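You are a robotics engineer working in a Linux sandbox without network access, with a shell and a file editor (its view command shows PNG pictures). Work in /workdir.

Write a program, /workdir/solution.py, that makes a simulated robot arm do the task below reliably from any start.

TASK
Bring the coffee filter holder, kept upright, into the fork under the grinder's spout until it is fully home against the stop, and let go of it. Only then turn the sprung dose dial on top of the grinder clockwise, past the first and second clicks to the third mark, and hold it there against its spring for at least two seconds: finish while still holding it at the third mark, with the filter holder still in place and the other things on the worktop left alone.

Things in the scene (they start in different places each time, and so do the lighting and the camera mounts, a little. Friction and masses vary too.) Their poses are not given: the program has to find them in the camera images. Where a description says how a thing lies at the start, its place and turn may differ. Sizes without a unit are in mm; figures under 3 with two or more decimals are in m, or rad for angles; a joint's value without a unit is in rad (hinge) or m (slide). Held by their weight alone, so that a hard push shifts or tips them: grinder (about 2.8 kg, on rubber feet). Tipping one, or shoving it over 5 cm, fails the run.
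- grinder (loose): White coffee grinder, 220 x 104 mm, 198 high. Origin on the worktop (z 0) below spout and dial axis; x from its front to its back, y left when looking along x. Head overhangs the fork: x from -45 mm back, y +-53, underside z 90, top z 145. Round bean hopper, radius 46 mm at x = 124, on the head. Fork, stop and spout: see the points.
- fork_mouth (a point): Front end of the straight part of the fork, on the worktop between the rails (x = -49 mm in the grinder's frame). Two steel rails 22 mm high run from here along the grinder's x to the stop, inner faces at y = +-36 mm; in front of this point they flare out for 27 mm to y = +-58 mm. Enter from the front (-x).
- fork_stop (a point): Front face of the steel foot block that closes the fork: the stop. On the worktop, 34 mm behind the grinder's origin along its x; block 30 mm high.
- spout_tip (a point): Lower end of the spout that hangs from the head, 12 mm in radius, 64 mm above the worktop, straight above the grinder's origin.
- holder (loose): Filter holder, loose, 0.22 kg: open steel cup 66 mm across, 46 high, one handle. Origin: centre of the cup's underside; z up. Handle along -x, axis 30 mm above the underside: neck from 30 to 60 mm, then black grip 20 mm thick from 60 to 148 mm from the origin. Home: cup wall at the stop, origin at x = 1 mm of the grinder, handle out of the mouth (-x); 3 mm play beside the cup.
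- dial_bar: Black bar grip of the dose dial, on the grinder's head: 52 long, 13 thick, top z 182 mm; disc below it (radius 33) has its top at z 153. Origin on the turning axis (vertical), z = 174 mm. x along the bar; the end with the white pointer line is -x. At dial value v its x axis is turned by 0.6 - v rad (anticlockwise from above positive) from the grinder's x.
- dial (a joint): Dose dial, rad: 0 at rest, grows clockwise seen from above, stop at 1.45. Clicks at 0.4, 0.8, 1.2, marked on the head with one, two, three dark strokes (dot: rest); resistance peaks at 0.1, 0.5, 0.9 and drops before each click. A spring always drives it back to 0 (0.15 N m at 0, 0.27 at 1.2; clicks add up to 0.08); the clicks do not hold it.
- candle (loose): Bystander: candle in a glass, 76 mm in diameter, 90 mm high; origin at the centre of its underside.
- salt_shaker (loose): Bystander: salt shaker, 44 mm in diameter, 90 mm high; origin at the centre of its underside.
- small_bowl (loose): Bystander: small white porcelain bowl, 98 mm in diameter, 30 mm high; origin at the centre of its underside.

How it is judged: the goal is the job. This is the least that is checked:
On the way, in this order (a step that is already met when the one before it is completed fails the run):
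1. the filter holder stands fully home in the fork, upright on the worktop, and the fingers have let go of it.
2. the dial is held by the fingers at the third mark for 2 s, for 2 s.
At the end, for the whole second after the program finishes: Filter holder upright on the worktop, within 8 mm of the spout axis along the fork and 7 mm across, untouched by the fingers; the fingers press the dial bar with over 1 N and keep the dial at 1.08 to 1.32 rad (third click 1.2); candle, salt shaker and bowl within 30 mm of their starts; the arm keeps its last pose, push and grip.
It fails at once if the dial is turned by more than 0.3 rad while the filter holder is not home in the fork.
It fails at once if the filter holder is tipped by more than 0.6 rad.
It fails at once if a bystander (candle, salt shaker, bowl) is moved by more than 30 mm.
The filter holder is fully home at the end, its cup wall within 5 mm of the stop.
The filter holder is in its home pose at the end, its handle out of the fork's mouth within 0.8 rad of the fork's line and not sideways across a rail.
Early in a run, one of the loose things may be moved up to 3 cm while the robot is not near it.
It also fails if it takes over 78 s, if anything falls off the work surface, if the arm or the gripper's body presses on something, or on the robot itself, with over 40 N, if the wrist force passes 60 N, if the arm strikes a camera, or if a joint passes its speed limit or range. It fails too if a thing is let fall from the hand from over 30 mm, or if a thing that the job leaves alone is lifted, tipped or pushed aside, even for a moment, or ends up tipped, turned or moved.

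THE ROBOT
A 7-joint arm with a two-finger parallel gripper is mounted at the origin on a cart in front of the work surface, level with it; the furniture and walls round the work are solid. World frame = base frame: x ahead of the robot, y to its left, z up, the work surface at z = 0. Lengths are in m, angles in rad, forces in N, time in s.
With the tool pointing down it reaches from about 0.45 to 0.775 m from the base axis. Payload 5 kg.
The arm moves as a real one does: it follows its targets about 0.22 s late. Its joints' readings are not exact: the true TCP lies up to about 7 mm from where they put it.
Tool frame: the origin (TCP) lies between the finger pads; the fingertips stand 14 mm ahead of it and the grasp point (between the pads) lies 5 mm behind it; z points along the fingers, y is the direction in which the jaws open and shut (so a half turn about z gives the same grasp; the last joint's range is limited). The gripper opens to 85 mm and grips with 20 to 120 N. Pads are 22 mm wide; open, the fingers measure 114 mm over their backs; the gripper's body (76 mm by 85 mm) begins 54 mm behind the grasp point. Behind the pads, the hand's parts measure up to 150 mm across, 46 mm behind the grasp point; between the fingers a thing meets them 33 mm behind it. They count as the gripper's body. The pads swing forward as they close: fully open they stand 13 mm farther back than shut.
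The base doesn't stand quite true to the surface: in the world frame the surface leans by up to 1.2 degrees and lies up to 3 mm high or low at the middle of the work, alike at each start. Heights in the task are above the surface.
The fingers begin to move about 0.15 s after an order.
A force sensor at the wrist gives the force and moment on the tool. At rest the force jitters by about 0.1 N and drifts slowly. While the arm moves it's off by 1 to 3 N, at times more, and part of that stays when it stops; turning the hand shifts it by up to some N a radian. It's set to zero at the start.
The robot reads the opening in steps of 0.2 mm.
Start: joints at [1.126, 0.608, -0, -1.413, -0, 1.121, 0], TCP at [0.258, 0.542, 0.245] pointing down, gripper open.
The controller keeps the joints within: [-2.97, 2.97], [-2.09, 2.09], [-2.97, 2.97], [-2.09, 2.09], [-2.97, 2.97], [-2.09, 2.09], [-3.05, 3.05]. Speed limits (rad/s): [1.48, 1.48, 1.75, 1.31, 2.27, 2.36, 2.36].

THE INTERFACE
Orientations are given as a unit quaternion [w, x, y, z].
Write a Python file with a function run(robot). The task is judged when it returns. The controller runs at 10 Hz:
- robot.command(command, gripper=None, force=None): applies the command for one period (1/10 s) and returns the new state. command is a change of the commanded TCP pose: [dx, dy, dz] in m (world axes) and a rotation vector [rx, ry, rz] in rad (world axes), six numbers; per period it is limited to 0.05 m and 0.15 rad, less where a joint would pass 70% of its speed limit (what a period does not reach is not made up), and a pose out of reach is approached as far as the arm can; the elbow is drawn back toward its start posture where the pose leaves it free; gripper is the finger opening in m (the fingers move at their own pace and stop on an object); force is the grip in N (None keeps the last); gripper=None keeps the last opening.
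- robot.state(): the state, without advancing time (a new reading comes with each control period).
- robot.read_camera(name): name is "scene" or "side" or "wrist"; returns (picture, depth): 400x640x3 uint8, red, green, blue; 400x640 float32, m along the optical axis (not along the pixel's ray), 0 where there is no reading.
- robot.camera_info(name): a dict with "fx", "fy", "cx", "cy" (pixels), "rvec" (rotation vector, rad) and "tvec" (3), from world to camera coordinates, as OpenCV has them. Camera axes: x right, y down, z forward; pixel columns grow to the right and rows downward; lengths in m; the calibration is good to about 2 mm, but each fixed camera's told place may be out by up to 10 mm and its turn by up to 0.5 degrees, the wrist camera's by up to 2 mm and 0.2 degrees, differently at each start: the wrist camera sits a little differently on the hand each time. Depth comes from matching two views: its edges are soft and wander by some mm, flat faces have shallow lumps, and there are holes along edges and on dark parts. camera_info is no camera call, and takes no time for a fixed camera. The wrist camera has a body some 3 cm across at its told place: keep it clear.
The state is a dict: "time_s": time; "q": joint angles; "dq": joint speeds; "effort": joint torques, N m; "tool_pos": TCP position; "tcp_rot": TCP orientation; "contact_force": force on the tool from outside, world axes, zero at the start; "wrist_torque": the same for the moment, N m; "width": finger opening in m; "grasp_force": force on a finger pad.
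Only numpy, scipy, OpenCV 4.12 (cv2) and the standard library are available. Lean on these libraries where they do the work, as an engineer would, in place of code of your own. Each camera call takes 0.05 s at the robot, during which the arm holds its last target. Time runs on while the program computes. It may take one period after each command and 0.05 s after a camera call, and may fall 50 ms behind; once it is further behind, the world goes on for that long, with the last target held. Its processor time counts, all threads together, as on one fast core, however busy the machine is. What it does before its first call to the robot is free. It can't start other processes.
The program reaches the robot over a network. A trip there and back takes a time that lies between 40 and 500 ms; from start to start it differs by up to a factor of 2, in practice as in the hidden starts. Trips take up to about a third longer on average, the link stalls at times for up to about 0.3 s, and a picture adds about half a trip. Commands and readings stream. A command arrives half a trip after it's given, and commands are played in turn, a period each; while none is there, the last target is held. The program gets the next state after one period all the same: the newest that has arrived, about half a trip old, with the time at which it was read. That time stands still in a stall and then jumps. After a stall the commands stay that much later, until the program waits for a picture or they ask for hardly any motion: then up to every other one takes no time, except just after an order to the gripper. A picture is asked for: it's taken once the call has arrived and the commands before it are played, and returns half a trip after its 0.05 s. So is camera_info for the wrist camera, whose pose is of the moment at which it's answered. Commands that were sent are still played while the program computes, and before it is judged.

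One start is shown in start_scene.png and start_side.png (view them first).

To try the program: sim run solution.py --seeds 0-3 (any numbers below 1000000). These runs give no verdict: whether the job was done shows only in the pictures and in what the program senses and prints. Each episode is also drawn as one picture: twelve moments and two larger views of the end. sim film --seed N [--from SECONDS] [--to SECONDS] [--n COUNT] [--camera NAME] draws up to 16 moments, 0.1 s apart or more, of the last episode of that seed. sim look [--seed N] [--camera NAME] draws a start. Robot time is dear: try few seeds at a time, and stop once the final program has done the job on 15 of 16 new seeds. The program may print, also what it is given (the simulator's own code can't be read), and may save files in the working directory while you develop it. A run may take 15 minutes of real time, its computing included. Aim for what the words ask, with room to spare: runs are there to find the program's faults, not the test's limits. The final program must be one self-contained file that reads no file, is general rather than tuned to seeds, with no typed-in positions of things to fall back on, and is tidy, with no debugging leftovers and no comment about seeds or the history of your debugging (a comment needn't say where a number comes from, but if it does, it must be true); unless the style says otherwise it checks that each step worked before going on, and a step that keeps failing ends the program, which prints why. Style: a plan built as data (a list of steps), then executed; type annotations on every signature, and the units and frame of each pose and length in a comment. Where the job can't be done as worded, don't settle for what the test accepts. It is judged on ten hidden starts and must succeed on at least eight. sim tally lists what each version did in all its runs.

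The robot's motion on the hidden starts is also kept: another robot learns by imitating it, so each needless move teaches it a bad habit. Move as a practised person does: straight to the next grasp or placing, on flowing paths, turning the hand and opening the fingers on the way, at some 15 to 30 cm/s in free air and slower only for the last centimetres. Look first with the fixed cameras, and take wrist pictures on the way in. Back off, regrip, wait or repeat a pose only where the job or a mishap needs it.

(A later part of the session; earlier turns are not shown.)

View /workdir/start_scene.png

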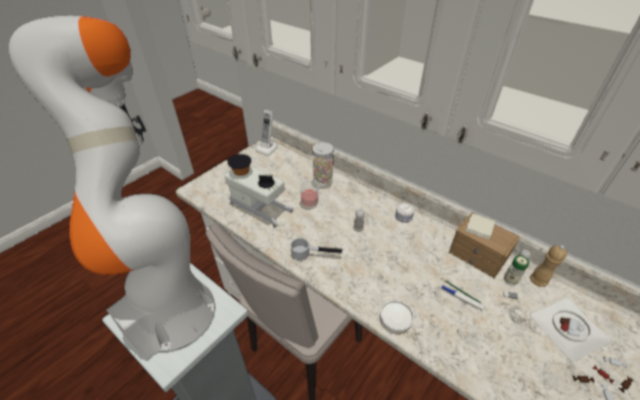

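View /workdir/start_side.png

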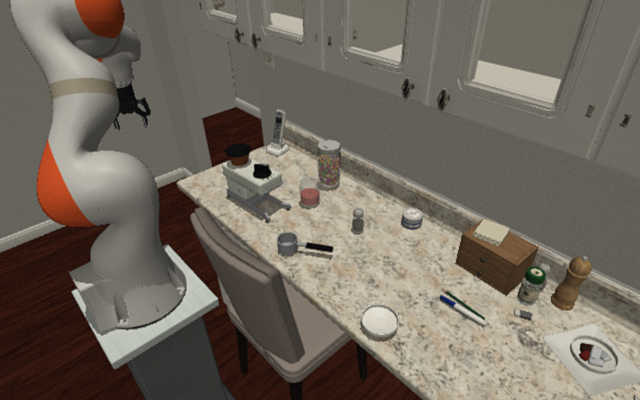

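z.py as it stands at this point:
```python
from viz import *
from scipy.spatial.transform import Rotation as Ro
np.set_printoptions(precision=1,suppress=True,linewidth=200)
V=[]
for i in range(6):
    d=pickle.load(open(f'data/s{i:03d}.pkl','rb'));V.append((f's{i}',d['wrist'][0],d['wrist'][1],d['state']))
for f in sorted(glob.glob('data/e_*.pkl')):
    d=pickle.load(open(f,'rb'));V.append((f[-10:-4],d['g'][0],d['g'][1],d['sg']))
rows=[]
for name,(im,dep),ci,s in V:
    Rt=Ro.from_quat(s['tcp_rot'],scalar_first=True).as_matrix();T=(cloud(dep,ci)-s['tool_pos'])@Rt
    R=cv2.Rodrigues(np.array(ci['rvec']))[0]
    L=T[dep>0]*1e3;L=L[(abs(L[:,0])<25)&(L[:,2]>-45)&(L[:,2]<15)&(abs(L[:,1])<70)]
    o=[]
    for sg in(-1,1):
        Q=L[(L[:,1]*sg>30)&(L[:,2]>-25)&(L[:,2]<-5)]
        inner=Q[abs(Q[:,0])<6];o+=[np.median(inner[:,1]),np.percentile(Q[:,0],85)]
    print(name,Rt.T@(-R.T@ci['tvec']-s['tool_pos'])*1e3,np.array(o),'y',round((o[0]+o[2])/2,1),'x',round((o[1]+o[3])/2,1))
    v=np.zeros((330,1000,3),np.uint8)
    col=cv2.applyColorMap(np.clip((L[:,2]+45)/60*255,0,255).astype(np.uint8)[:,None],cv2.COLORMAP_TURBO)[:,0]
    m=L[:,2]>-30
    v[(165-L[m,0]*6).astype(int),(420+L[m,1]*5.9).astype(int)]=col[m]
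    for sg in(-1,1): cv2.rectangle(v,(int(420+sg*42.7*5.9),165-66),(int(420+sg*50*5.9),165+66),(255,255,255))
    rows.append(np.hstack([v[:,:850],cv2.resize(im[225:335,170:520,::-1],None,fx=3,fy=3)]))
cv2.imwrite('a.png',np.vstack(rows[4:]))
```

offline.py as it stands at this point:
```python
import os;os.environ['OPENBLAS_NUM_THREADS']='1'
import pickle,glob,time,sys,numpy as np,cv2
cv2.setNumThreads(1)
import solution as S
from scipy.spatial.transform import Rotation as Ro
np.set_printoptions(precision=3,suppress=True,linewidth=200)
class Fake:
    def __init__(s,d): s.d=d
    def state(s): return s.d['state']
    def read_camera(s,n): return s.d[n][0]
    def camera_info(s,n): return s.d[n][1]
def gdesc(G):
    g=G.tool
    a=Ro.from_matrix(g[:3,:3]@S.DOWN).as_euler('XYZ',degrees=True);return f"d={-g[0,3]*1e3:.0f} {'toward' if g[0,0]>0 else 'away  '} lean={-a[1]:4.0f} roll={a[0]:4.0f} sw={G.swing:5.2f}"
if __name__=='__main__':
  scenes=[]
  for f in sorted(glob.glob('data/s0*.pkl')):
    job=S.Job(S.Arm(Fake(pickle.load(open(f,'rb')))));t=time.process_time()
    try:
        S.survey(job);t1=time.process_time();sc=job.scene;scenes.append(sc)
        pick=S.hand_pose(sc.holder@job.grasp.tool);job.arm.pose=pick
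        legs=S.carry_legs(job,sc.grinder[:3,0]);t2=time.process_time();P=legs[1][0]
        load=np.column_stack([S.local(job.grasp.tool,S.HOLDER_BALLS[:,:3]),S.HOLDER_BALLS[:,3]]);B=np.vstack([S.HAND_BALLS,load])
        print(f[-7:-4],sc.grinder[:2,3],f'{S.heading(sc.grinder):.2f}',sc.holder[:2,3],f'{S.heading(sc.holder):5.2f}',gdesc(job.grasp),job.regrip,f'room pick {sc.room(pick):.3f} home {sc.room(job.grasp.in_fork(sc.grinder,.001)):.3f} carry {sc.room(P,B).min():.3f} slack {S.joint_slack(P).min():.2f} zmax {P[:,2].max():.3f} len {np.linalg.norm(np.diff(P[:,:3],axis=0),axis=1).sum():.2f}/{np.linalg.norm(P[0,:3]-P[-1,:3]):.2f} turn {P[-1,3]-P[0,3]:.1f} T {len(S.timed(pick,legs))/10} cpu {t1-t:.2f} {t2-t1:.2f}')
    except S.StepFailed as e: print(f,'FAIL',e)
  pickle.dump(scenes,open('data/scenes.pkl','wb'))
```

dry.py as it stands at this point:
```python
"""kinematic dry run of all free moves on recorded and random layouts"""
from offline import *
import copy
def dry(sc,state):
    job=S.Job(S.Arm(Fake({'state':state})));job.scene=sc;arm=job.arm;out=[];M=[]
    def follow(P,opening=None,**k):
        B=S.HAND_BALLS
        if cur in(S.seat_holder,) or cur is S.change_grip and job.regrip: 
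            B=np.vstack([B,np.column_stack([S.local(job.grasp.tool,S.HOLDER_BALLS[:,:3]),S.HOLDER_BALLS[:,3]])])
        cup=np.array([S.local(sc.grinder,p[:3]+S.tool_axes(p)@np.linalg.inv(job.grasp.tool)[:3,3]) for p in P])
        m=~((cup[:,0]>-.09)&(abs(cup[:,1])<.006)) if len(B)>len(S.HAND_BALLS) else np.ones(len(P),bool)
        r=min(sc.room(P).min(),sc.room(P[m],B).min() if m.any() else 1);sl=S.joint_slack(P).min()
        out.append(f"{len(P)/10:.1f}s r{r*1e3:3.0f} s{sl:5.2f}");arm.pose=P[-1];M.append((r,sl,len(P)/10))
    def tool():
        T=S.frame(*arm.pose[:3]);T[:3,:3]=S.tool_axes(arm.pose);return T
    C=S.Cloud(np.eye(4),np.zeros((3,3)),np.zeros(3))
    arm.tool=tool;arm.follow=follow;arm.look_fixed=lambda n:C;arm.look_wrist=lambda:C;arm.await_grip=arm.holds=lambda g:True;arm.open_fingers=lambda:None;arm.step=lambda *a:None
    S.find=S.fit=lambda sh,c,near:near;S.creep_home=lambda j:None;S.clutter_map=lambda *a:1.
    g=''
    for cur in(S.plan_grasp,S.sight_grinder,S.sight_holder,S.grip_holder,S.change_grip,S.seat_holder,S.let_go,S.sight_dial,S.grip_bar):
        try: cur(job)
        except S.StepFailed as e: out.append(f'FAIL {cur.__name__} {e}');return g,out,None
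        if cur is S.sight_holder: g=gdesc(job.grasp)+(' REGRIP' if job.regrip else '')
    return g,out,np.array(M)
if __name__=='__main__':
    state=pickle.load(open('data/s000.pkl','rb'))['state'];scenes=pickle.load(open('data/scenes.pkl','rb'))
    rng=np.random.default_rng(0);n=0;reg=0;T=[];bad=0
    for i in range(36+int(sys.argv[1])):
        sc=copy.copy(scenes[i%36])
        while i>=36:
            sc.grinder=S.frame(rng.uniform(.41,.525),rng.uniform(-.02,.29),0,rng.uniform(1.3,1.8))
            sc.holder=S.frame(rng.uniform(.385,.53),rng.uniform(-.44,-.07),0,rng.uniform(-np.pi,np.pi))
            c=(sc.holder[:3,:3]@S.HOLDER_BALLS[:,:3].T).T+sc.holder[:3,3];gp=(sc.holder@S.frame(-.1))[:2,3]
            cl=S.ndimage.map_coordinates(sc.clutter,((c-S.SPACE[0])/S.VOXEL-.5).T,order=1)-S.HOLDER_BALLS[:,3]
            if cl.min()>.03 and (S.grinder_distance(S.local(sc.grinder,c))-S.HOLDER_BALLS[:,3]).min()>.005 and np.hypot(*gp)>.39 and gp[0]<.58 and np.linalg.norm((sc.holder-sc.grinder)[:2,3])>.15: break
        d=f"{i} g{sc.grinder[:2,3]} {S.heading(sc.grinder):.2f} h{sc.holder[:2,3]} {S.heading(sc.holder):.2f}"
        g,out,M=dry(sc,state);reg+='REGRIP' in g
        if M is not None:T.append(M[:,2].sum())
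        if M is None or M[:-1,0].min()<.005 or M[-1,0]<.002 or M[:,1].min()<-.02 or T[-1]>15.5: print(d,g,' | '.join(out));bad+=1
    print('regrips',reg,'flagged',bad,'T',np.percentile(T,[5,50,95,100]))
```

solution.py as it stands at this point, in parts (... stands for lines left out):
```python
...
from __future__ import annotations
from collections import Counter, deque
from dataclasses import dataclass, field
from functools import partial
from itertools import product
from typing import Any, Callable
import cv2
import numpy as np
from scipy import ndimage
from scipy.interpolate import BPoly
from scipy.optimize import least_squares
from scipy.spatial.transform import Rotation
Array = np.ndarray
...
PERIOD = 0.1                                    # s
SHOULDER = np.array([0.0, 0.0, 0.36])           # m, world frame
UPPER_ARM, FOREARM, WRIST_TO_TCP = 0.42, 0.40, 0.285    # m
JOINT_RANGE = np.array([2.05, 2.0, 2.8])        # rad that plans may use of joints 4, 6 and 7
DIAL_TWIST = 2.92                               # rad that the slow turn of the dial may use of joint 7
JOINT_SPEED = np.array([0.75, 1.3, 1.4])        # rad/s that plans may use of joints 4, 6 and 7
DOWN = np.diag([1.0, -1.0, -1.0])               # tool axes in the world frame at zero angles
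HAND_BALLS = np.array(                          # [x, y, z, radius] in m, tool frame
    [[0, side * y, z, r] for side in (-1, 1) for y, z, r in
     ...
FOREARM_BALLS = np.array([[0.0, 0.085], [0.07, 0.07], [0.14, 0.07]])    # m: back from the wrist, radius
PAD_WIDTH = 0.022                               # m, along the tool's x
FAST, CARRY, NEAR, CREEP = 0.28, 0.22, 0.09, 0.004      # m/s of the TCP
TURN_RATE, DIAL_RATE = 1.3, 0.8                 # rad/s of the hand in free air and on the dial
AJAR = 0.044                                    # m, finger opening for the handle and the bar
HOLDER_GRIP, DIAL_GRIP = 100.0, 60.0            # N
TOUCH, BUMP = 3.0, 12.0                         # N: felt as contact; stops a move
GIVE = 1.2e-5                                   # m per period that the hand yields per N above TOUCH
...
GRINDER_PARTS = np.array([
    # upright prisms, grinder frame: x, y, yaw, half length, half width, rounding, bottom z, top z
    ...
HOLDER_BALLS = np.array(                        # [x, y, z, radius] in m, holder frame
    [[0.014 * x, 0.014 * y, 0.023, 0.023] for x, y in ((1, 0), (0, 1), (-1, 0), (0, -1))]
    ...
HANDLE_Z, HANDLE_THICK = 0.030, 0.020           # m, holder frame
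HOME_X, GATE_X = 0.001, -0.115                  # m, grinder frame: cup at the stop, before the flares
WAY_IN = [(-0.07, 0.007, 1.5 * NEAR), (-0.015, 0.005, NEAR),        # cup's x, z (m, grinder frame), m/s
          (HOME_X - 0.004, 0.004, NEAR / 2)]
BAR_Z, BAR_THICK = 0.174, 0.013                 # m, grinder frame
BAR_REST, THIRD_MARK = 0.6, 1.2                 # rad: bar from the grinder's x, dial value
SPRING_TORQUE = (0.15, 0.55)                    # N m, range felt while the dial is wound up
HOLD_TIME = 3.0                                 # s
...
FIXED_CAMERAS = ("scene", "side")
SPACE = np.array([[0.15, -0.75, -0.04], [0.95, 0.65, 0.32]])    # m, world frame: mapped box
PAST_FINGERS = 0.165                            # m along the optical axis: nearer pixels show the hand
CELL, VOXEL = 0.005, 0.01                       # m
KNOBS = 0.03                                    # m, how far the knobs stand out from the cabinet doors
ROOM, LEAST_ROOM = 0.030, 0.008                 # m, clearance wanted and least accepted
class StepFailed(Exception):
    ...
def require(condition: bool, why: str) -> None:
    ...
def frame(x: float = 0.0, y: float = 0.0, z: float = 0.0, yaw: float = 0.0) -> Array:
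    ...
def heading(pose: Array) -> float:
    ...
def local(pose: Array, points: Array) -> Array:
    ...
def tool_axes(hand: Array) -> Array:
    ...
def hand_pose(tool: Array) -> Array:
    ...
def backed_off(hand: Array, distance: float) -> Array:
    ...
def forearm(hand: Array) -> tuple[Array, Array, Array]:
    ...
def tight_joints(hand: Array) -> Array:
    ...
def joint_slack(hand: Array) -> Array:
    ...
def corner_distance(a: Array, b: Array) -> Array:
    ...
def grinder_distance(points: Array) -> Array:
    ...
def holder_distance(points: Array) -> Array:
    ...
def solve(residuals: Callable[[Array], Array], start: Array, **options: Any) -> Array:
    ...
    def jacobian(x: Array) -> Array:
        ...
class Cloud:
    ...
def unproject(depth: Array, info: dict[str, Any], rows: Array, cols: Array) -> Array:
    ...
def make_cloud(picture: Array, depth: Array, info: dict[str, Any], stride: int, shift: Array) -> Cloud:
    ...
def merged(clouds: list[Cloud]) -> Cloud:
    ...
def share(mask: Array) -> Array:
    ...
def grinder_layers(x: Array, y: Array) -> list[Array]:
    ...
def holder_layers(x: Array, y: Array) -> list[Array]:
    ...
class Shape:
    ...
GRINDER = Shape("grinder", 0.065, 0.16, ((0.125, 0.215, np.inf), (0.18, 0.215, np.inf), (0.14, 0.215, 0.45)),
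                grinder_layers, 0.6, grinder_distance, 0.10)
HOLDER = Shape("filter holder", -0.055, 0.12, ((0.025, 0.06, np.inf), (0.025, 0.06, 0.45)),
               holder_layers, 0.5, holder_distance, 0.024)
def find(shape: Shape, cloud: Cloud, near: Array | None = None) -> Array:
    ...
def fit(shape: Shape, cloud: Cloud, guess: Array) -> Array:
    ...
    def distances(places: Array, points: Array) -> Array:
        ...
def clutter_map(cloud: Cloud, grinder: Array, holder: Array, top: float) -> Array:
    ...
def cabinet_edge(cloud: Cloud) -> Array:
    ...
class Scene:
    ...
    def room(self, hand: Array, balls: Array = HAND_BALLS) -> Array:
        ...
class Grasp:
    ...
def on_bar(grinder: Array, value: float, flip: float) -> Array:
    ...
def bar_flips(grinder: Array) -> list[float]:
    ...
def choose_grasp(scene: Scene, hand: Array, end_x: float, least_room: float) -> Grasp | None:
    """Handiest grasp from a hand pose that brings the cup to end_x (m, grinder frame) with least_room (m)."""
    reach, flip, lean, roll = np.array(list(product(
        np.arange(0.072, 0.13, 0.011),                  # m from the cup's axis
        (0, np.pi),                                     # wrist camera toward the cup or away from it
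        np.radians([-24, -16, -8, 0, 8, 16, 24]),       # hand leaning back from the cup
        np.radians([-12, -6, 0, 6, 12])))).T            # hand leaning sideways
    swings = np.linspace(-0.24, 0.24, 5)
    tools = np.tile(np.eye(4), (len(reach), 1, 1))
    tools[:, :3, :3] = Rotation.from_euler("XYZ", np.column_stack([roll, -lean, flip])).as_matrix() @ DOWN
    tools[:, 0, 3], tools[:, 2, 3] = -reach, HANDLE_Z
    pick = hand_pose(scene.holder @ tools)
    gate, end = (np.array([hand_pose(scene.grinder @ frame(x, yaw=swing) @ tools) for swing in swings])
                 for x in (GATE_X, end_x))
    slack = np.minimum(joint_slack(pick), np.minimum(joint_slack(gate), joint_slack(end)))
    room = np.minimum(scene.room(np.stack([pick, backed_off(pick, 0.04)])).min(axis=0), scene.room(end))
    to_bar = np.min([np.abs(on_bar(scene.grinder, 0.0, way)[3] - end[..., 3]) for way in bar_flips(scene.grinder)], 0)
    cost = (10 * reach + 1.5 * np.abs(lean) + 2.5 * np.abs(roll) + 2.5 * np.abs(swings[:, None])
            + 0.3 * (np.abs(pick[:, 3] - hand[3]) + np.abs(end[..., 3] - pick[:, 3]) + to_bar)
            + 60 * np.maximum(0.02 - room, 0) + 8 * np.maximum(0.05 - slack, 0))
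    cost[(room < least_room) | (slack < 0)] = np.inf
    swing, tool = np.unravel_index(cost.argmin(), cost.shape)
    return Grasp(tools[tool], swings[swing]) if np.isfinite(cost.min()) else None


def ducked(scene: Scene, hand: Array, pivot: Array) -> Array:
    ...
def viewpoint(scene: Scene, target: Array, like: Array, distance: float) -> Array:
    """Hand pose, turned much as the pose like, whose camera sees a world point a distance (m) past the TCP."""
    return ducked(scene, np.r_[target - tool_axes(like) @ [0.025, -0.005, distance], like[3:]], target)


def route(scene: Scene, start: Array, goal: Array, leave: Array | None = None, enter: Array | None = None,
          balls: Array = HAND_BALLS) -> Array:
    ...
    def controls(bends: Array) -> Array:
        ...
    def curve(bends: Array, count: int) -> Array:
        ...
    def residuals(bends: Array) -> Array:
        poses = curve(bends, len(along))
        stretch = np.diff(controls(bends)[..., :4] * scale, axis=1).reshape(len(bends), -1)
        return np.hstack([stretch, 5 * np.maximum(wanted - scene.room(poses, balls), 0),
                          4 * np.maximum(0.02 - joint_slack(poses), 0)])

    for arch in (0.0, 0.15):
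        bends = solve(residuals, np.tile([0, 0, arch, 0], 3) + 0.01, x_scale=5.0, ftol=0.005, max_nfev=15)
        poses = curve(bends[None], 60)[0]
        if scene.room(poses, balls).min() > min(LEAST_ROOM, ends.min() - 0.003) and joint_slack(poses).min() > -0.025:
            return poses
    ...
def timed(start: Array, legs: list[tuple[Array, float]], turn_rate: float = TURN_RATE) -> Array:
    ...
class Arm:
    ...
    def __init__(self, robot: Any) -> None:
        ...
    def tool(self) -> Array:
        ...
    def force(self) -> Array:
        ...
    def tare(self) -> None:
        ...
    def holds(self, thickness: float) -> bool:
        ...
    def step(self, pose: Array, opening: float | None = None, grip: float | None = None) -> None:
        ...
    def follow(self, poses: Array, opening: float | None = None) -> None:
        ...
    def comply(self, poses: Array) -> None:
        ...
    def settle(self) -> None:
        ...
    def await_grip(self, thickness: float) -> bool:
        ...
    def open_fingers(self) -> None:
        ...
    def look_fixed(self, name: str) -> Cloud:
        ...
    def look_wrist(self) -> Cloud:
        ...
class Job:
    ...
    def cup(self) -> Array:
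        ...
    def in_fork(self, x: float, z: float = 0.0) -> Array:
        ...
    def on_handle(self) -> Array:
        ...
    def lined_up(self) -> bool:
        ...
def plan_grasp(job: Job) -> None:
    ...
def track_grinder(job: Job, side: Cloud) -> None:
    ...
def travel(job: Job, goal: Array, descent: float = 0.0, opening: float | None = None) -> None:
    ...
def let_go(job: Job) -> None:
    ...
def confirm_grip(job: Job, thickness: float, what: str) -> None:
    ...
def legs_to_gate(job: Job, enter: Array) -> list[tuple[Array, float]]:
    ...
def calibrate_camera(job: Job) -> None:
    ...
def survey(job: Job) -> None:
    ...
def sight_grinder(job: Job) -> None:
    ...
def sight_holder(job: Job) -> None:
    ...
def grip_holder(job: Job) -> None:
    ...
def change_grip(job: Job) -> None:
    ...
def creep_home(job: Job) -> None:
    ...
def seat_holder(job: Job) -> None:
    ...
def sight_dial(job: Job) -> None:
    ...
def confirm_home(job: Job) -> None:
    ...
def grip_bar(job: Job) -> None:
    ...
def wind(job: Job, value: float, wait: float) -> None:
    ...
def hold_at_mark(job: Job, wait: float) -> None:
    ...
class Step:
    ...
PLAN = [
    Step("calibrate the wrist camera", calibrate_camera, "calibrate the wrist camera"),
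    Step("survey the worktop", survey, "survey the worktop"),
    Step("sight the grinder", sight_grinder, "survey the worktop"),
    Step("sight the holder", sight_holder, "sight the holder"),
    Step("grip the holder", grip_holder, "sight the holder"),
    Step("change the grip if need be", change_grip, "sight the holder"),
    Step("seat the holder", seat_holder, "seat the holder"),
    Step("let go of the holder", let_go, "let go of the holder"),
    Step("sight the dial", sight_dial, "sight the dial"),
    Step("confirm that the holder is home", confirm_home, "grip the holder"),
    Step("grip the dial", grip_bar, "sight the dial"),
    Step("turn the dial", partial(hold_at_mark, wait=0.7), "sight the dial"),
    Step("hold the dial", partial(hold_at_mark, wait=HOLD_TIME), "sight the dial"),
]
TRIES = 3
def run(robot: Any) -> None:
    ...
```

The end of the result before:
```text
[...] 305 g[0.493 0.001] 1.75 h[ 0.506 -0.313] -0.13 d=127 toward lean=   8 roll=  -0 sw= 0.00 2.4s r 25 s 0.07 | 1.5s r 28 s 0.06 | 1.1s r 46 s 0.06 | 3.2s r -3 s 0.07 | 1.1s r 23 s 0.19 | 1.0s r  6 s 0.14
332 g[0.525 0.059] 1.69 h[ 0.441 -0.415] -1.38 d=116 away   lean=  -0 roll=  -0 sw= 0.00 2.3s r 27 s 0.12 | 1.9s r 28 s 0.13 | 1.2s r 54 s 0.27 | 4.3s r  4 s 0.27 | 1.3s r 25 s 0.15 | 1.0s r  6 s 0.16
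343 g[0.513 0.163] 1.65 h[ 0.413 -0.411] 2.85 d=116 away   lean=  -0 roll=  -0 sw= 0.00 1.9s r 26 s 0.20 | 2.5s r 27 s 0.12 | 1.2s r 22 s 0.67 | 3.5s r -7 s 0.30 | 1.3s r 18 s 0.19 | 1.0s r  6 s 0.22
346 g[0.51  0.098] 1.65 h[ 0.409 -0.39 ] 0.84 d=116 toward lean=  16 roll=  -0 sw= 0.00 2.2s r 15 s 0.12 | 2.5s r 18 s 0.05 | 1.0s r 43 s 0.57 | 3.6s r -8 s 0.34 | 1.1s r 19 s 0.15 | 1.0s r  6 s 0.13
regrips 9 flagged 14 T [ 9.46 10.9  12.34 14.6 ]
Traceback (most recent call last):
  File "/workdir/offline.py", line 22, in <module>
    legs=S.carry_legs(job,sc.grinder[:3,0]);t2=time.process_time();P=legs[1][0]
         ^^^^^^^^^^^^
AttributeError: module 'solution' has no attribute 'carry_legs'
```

```bash
cd /workdir; python3 - <<'E'
s=open('solution.py').read()
a="""    room = np.minimum(scene.room(np.stack([pick, backed_off(pick, 0.04)])).min(axis=0), scene.room(end))
"""
assert a in s
s=s.replace(a,"""    room = np.minimum(np.minimum(scene.room(pick), scene.room(backed_off(pick, 0.04))),
                      np.minimum(scene.room(gate), scene.room(end)))
""")
open('solution.py','w').write(s)
s=open('offline.py').read()
i=s.index("        pick=S.hand_pose");j=s.index("    except")
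s=s[:i]+"        print(f,gdesc(job.grasp),t1-t)\n"+s[j:]
open('offline.py','w').write(s)
E
cat > z.py <<'E'
from dry import *
state=pickle.load(open('data/s000.pkl','rb'))['state'];scenes=pickle.load(open('data/scenes.pkl','rb'))
r0=S.route
def route(sc,a,b,leave=None,enter=None,balls=S.HAND_BALLS):
    print(' ',a,b,sc.room(np.array([a,b]),balls),S.tight_joints(a),S.tight_joints(b));return r0(sc,a,b,leave,enter,balls)
S.route=route
for i,g,h in((251,(.522,.214,0,1.36),(.521,-.128,0,-.35)),(295,(.476,.219,0,1.58),(.529,-.221,0,-.5))):
    sc=copy.copy(scenes[i%36]);sc.grinder=S.frame(*g);sc.holder=S.frame(*h);print(dry(sc,state)[:2])
E
python3 offline.py | tail -2; python3 z.py; python3 dry.py 400
```

```text
data/s034.pkl d=105 away   lean=  -0 roll=  -0 sw= 0.00 0.26264478000000047
data/s035.pkl d=116 away   lean=  -0 roll=  -0 sw= 0.00 0.26376537999999883
  [0.258 0.542 0.245 1.126 0.    0.   ] [ 0.513  0.207  0.261  2.024  0.125 -0.193] [0.205 0.015] [-1.414  1.12   0.   ] [-1.742  0.827 -1.491]
  [ 0.513  0.207  0.261  2.024  0.125 -0.193] [ 0.49  -0.096  0.169  2.792  0.     0.105] [0.015 0.026] [-1.742  0.827 -1.491] [-1.79   0.853 -2.836]
('', ['1.9s r 15 s 0.31', 'FAIL sight_holder there is no clear way for the hand'])
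  [0.258 0.542 0.245 1.126 0.    0.   ] [ 0.473  0.208  0.261  1.861  0.05  -0.116] [0.198 0.021] [-1.414  1.12   0.   ] [-1.768  0.913 -1.363]
  [ 0.473  0.208  0.261  1.861  0.05  -0.116] [ 0.557 -0.185  0.144  2.603 -0.365  0.315] [0.021 0.018] [-1.768  0.913 -1.363] [-1.075  1.512 -2.834]
('', ['1.8s r 21 s 0.28', 'FAIL sight_holder there is no clear way for the hand'])
22 g[0.501 0.088] 1.60 h[ 0.424 -0.074] 1.82 d=116 toward lean=  16 roll=  -0 sw= 0.00 2.3s r 24 s 0.06 | 1.3s r 25 s 0.12 | 1.0s r 61 s 0.25 | 2.1s r  5 s 0.26 | 1.1s r 22 s 0.14 | 1.1s r  6 s 0.12
117 g[0.522 0.002] 1.69 h[ 0.454 -0.392] -0.84 d=105 away   lean=  -0 roll=  -6 sw= 0.00 2.5s r 27 s 0.07 | 1.7s r 28 s 0.03 | 1.3s r 34 s 0.02 | 4.7s r-10 s 0.04 | 1.3s r 17 s 0.14 | 1.0s r  6 s 0.14
166 g[0.504 0.056] 1.73 h[ 0.411 -0.262] -2.32 d=105 away   lean=  -0 roll=  -6 sw= 0.00 2.3s r 15 s 0.11 | 1.4s r 18 s 0.11 | 1.1s r 41 s 0.37 | 3.5s r -3 s 0.21 | 1.3s r 20 s 0.12 | 1.0s r  6 s 0.13
251 g[0.522 0.214] 1.36 h[ 0.521 -0.128] -0.35  1.9s r 15 s 0.31 | FAIL sight_holder there is no clear way for the hand
285 g[0.521 0.117] 1.49 h[ 0.465 -0.178] 0.90 d=116 toward lean=  16 roll=  -0 sw= 0.00 2.2s r 21 s 0.11 | 1.8s r 24 s 0.02 | 1.0s r 39 s 0.15 | 2.7s r  4 s 0.16 | 1.1s r 20 s 0.14 | 1.0s r  6 s 0.13
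295 g[0.476 0.219] 1.58 h[ 0.529 -0.221] -0.50  1.8s r 21 s 0.28 | FAIL sight_holder there is no clear way for the hand
332 g[0.525 0.059] 1.69 h[ 0.441 -0.415] -1.38 d=116 away   lean=  -0 roll=  -0 sw= 0.00 2.3s r 27 s 0.12 | 1.9s r 28 s 0.13 | 1.2s r 54 s 0.27 | 4.3s r  4 s 0.27 | 1.3s r 25 s 0.15 | 1.0s r  6 s 0.16
346 g[0.51  0.098] 1.65 h[ 0.409 -0.39 ] 0.84 d=116 toward lean=  16 roll=  -0 sw=-0.12 2.2s r 15 s 0.12 | 2.5s r 18 s 0.05 | 1.0s r 43 s 0.57 | 3.6s r  2 s 0.27 | 1.1s r 19 s 0.15 | 1.0s r  6 s 0.13
regrips 9 flagged 8 T [ 9.5   10.85  12.335 14.6  ]
```

```bash
cd /workdir; python3 - <<'E'
s=open('solution.py').read()
def rep(a,b):
    global s
    assert s.count(a)>=1,a
    s=s.replace(a,b)
rep("""    return ducked(scene, np.r_[target - tool_axes(like) @ [0.025, -0.005, distance], like[3:]], target)
""","""    hand = np.r_[target, like[3:]]
    twist = tight_joints(hand)[2]
    hand[3] += twist - np.clip(twist, -2.5, 2.5)
    hand[:3] -= tool_axes(hand) @ [0.025, -0.005, distance]
    return ducked(scene, hand, target)
""")
rep("""        if scene.room(poses, balls).min() > min(LEAST_ROOM, ends.min() - 0.003) and joint_slack(poses).min() > -0.025:
""","""        slack = joint_slack(poses)
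        if (scene.room(poses, balls).min() > min(LEAST_ROOM, ends.min() - 0.003)
                and slack.min() > min(0, slack[0], slack[-1]) - 0.02):
""")
open('solution.py','w').write(s)
s=open('dry.py').read()
s=s.replace("        B=S.HAND_BALLS\n","""        B=S.HAND_BALLS;last=P[-1];Q=[arm.pose]
        for p in np.repeat(np.vstack([P]+[last]*4),2,0): Q.append(Q[-1]+(p-Q[-1])*.32)
        n=len(P);P=np.array(Q)
""").replace("arm.pose=P[-1];M.append((r,sl,len(P)/10))","""arm.pose=last;M.append((r,sl,n/10))
        if cur is S.seat_holder:
            k=(cup[:,0]>-.11)&(cup[:,0]<-.02)&(abs(cup[:,1])<.06)&(cup[:,2]<.022);c=cup[k].copy();c[:,2]=.012;G.append((S.grinder_distance(c)-.033).min());out[-1]+=f' rail {G[-1]*1e3:.1f}'""").replace('f"{len(P)/10:.1f}s','f"{n/10:.1f}s').replace("def dry(","G=[]\ndef dry(").replace("or T[-1]>15.5","or T[-1]>15.5 or G[-1]<.0015").replace("print('regrips'","print('rail',np.percentile(G,[0,1,5,50])*1e3,'regrips'")
open('dry.py','w').write(s)
E
python3 dry.py 400
```

```text
117 g[0.522 0.002] 1.69 h[ 0.454 -0.392] -0.84 d=105 away   lean=  -0 roll=  -6 sw= 0.00 2.5s r 27 s 0.07 | 1.7s r 27 s 0.11 | 1.2s r 42 s 0.03 | 4.7s r-12 s 0.04 rail 2.6 | 1.3s r 17 s 0.14 | 1.0s r  6 s 0.14
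166 g[0.504 0.056] 1.73 h[ 0.411 -0.262] -2.32 d=105 away   lean=  -0 roll=  -6 sw= 0.00 2.3s r 16 s 0.11 | 1.4s r 15 s 0.12 | 1.1s r 36 s 0.37 | 3.5s r -3 s 0.21 rail 2.5 | 1.3s r 20 s 0.12 | 1.0s r  6 s 0.14
285 g[0.521 0.117] 1.49 h[ 0.465 -0.178] 0.90 d=116 toward lean=  16 roll=  -0 sw= 0.00 2.2s r 21 s 0.11 | 1.8s r 21 s 0.02 | 1.0s r 39 s 0.15 | 2.7s r  3 s 0.16 rail 2.6 | 1.1s r 19 s 0.14 | 1.0s r  6 s 0.14
332 g[0.525 0.059] 1.69 h[ 0.441 -0.415] -1.38 d=116 away   lean=  -0 roll=  -0 sw= 0.00 2.3s r 27 s 0.12 | 1.9s r 27 s 0.13 | 1.2s r 54 s 0.27 | 4.3s r  3 s 0.27 rail 2.5 | 1.3s r 20 s 0.16 | 1.0s r  6 s 0.16
346 g[0.51  0.098] 1.65 h[ 0.409 -0.39 ] 0.84 d=116 toward lean=  16 roll=  -0 sw=-0.12 2.2s r 15 s 0.12 | 2.5s r 15 s 0.05 | 1.0s r 43 s 0.57 | 3.6s r  2 s 0.27 rail 2.6 | 1.1s r 19 s 0.15 | 1.0s r  6 s 0.14
rail [2.42  2.507 2.52  2.59 ] regrips 9 flagged 5 T [ 9.475 10.9   12.3   14.6  ]
```

```bash
cd /workdir; python3 - <<'E'
s=open('solution.py').read()
def rep(a,b):
    global s
    assert s.count(a)>=1,a
    s=s.replace(a,b)
rep("""np.minimum(scene.room(gate), scene.room(end)))""","""scene.room(np.linspace(gate, end, 3)).min(axis=0))""")
open('solution.py','w').write(s)
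E
python3 dry.py 400; sim run dev.py --seeds 0,8,19,28
```

```text
rail [2.42  2.508 2.52  2.59 ] regrips 9 flagged 0 T [ 9.475 10.9   12.3   14.6  ]
seed 0: stopped at 10.13 s: the force at the wrist passed 60 N (10.13 s, 0.69 s of it while the program computed)
  peaks (forces smoothed over 0.04 s; joint_speed as a share of its limit): {'wrist_N': 60.99, 'joint_speed': 0.51}
  printed:
      0.3 calibrate_camera Fmax  0.0 [2. 2. 0.]
      1.1 survey         Fmax  0.0 g:[465.8  15.3   0. ] 1.328 | f:[ 462.7 -159.5    0. ] -1.605
      4.5 sight_grinder  Fmax  3.0 g:[-6.9 -7.3  4.4] 0.020 | g:[  9.    5.1 -15.2] 0.012
      6.4 sight_holder   Fmax  2.8 g:[-4.9 10.4  0.5] -0.127 | f:[-7.1 12.5  5.3] 0.004 | d=83 toward lean=-24 roll=12 sw=0.00 regrip=True
seed 8: ran (25.1 s, 0.54 s of it while the program computed)
  peaks (forces smoothed over 0.04 s; joint_speed as a share of its limit): {'wrist_N': 15.62, 'joint_speed': 0.48}
  printed:
      0.3 calibrate_camera Fmax  0.0 [1.3 3.6 0. ]
      0.9 survey         Fmax  0.0 g:[436.5 180.2   0. ] 1.651 | f:[ 452.6 -278.7    0. ] 0.356
      3.8 sight_grinder  Fmax  3.1 g:[4.9 4.2 4.4] 0.021 | g:[ -3.4   0.8 -15.1] -0.063
      6.9 sight_holder   Fmax  3.6 f:[10.3  4.2  6.4] -0.006 | d=105 toward lean=16 roll=-0 sw=0.00 regrip=False
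      8.4 grip_holder    Fmax  4.5 
     13.0 seat_holder    Fmax 13.1 cup [-1.1 -0.1 -0.3] w 17.0
     13.5 let_go         Fmax  3.8 
     15.6 sight_dial     Fmax  3.5 g:[ 0.5 -0.5 -0.4] -0.018 | holder in grinder [ 0.9 -0.   0. ] 0.027
     17.1 grip_bar       Fmax 12.5 
     19.7 turn_dial      Fmax 15.8 F [ 1.8  0.5 -0.6] Mz 0.23 w 11.8 yawerr 0.001 q7 -0.69
     23.1 hold_dial      Fmax  5.8 F [ 2.  -0.1 -0.8] Mz 0.23 w 11.8 yawerr 0.000 q7 -0.67
    The filter holder is home and the dial is held at the third mark.
    max|q| [1.13, 0.75, 0.39, 2.03, 0.79, 1.12, 2.14]
    key 363892
seed 19: ran (24.97 s, 0.67 s of it while the program computed)
  peaks (forces smoothed over 0.04 s; joint_speed as a share of its limit): {'wrist_N': 12.4, 'joint_speed': 0.38}
  printed:
      0.3 calibrate_camera Fmax  0.0 [1.5 3.7 0. ]
      1.0 survey         Fmax  0.0 g:[466.  281.7   0. ] 1.383 | f:[ 499.7 -366.1    0. ] -0.869
      3.3 sight_grinder  Fmax  2.8 g:[-9.3 14.2  3.6] -0.002 | g:[ 4.1  2.1 -6.4] -0.048
      6.5 sight_holder   Fmax  3.3 g:[-1.  -0.1  0.1] 0.000 | f:[ 7.8 -5.2  7.3] -0.071 | d=127 toward lean=8 roll=12 sw=0.00 regrip=False
      7.9 grip_holder    Fmax  3.4 g:[-0.8  0.7  0.7] -0.007
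     13.0 seat_holder    Fmax 10.9 cup [-1.7  0.1 -0.4] w 17.0
     13.5 let_go         Fmax  5.3 
     15.7 sight_dial     Fmax  2.8 g:[-1.   0.1 -0.4] -0.019 | holder in grinder [ 0.8  0.4 -0. ] 0.028
     17.2 grip_bar       Fmax  8.0 
     19.8 turn_dial      Fmax 12.0 F [ 5.2 -1.6  0.7] Mz 0.31 w 11.8 yawerr 0.000 q7 -0.26
     23.2 hold_dial      Fmax  5.7 F [ 3.  -0.9  0.1] Mz 0.30 w 11.8 yawerr 0.000 q7 -0.23
    The filter holder is home and the dial is held at the third mark.
    max|q| [1.13, 0.79, 0.41, 2.03, 0.64, 1.12, 1.31]
    key 340576
seed 28: ran (27.66 s, 0.66 s of it while the program computed)
  peaks (forces smoothed over 0.04 s; joint_speed as a share of its limit): {'wrist_N': 14.38, 'joint_speed': 0.54}
  printed:
      0.2 calibrate_camera Fmax  0.0 [-0.1  3.6  0. ]
      0.8 survey         Fmax  0.0 g:[463.1 106.6   0. ] 1.356 | f:[ 395.4 -223.5    0. ] -1.430
      3.7 sight_grinder  Fmax  3.3 g:[-8.4 -7.9  2.6] -0.012 | g:[  6.6   4.3 -13.5] -0.021
      5.8 sight_holder   Fmax  2.6 g:[-0.8  0.6 -0.3] 0.021 | f:[  9.5 -15.5   4.1] 0.017 | d=116 away lean=-8 roll=-6 sw=0.24 regrip=False
      7.5 grip_holder    Fmax  2.8 g:[-4.8 12.7 -0.3] -0.126
     14.8 seat_holder    Fmax 11.0 cup [  6.5 -14.   -0.6] w 17.0
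     15.2 let_go         Fmax 15.5 
     18.2 sight_dial     Fmax  3.4 g:[  7.1 -10.2   0.1] 0.150 | holder in grinder [-0.9 -2.5 -0. ] 0.104
     19.9 grip_bar       Fmax 10.1 
     22.5 turn_dial      Fmax 13.8 F [ 4.3 -1.2  0.9] Mz 0.29 w 11.8 yawerr 0.001 q7 2.47
     25.9 hold_dial      Fmax  3.4 F [ 2.6 -1.7  0.4] Mz 0.29 w 11.8 yawerr 0.000 q7 2.54
    The filter holder is home and the dial is held at the third mark.
    max|q| [1.13, 0.81, 0.59, 2.09, 0.73, 1.12, 2.54]
    key 368602
seed 0 drawn, picture: /workdir/pics/film_49_0.png
seed 8 drawn, picture: /workdir/pics/film_49_8.png
seed 19 drawn, picture: /workdir/pics/film_49_19.png
seed 28 drawn, picture: /workdir/pics/film_49_28.png
4 run
```

```bash
cd /workdir; sim film --seed 0 --from 6.4 --to 10.1 --n 12 --camera side; sim film --seed 0 --from 6.4 --to 10.1 --n 12 --camera wrist; cat > z.py <<'E'
import pickle,glob,cv2,numpy as np
rows=[]
for k in('368602','363892','347530','355282','333437'):
    log,pics=pickle.load(open(f'data/r_{k}.pkl','rb'))
    rows.append(np.hstack([cv2.resize(p[1][0][100:280,180:380,::-1],None,fx=2,fy=2,interpolation=cv2.INTER_CUBIC) for p in pics if p[0]=='side'][:4]))
cv2.imwrite('a.png',np.vstack(rows))
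E
python3 z.py
```

View /workdir/a.png

```text
picture: /workdir/pics/part_0_0.png
picture: /workdir/pics/part_1_0.png
```

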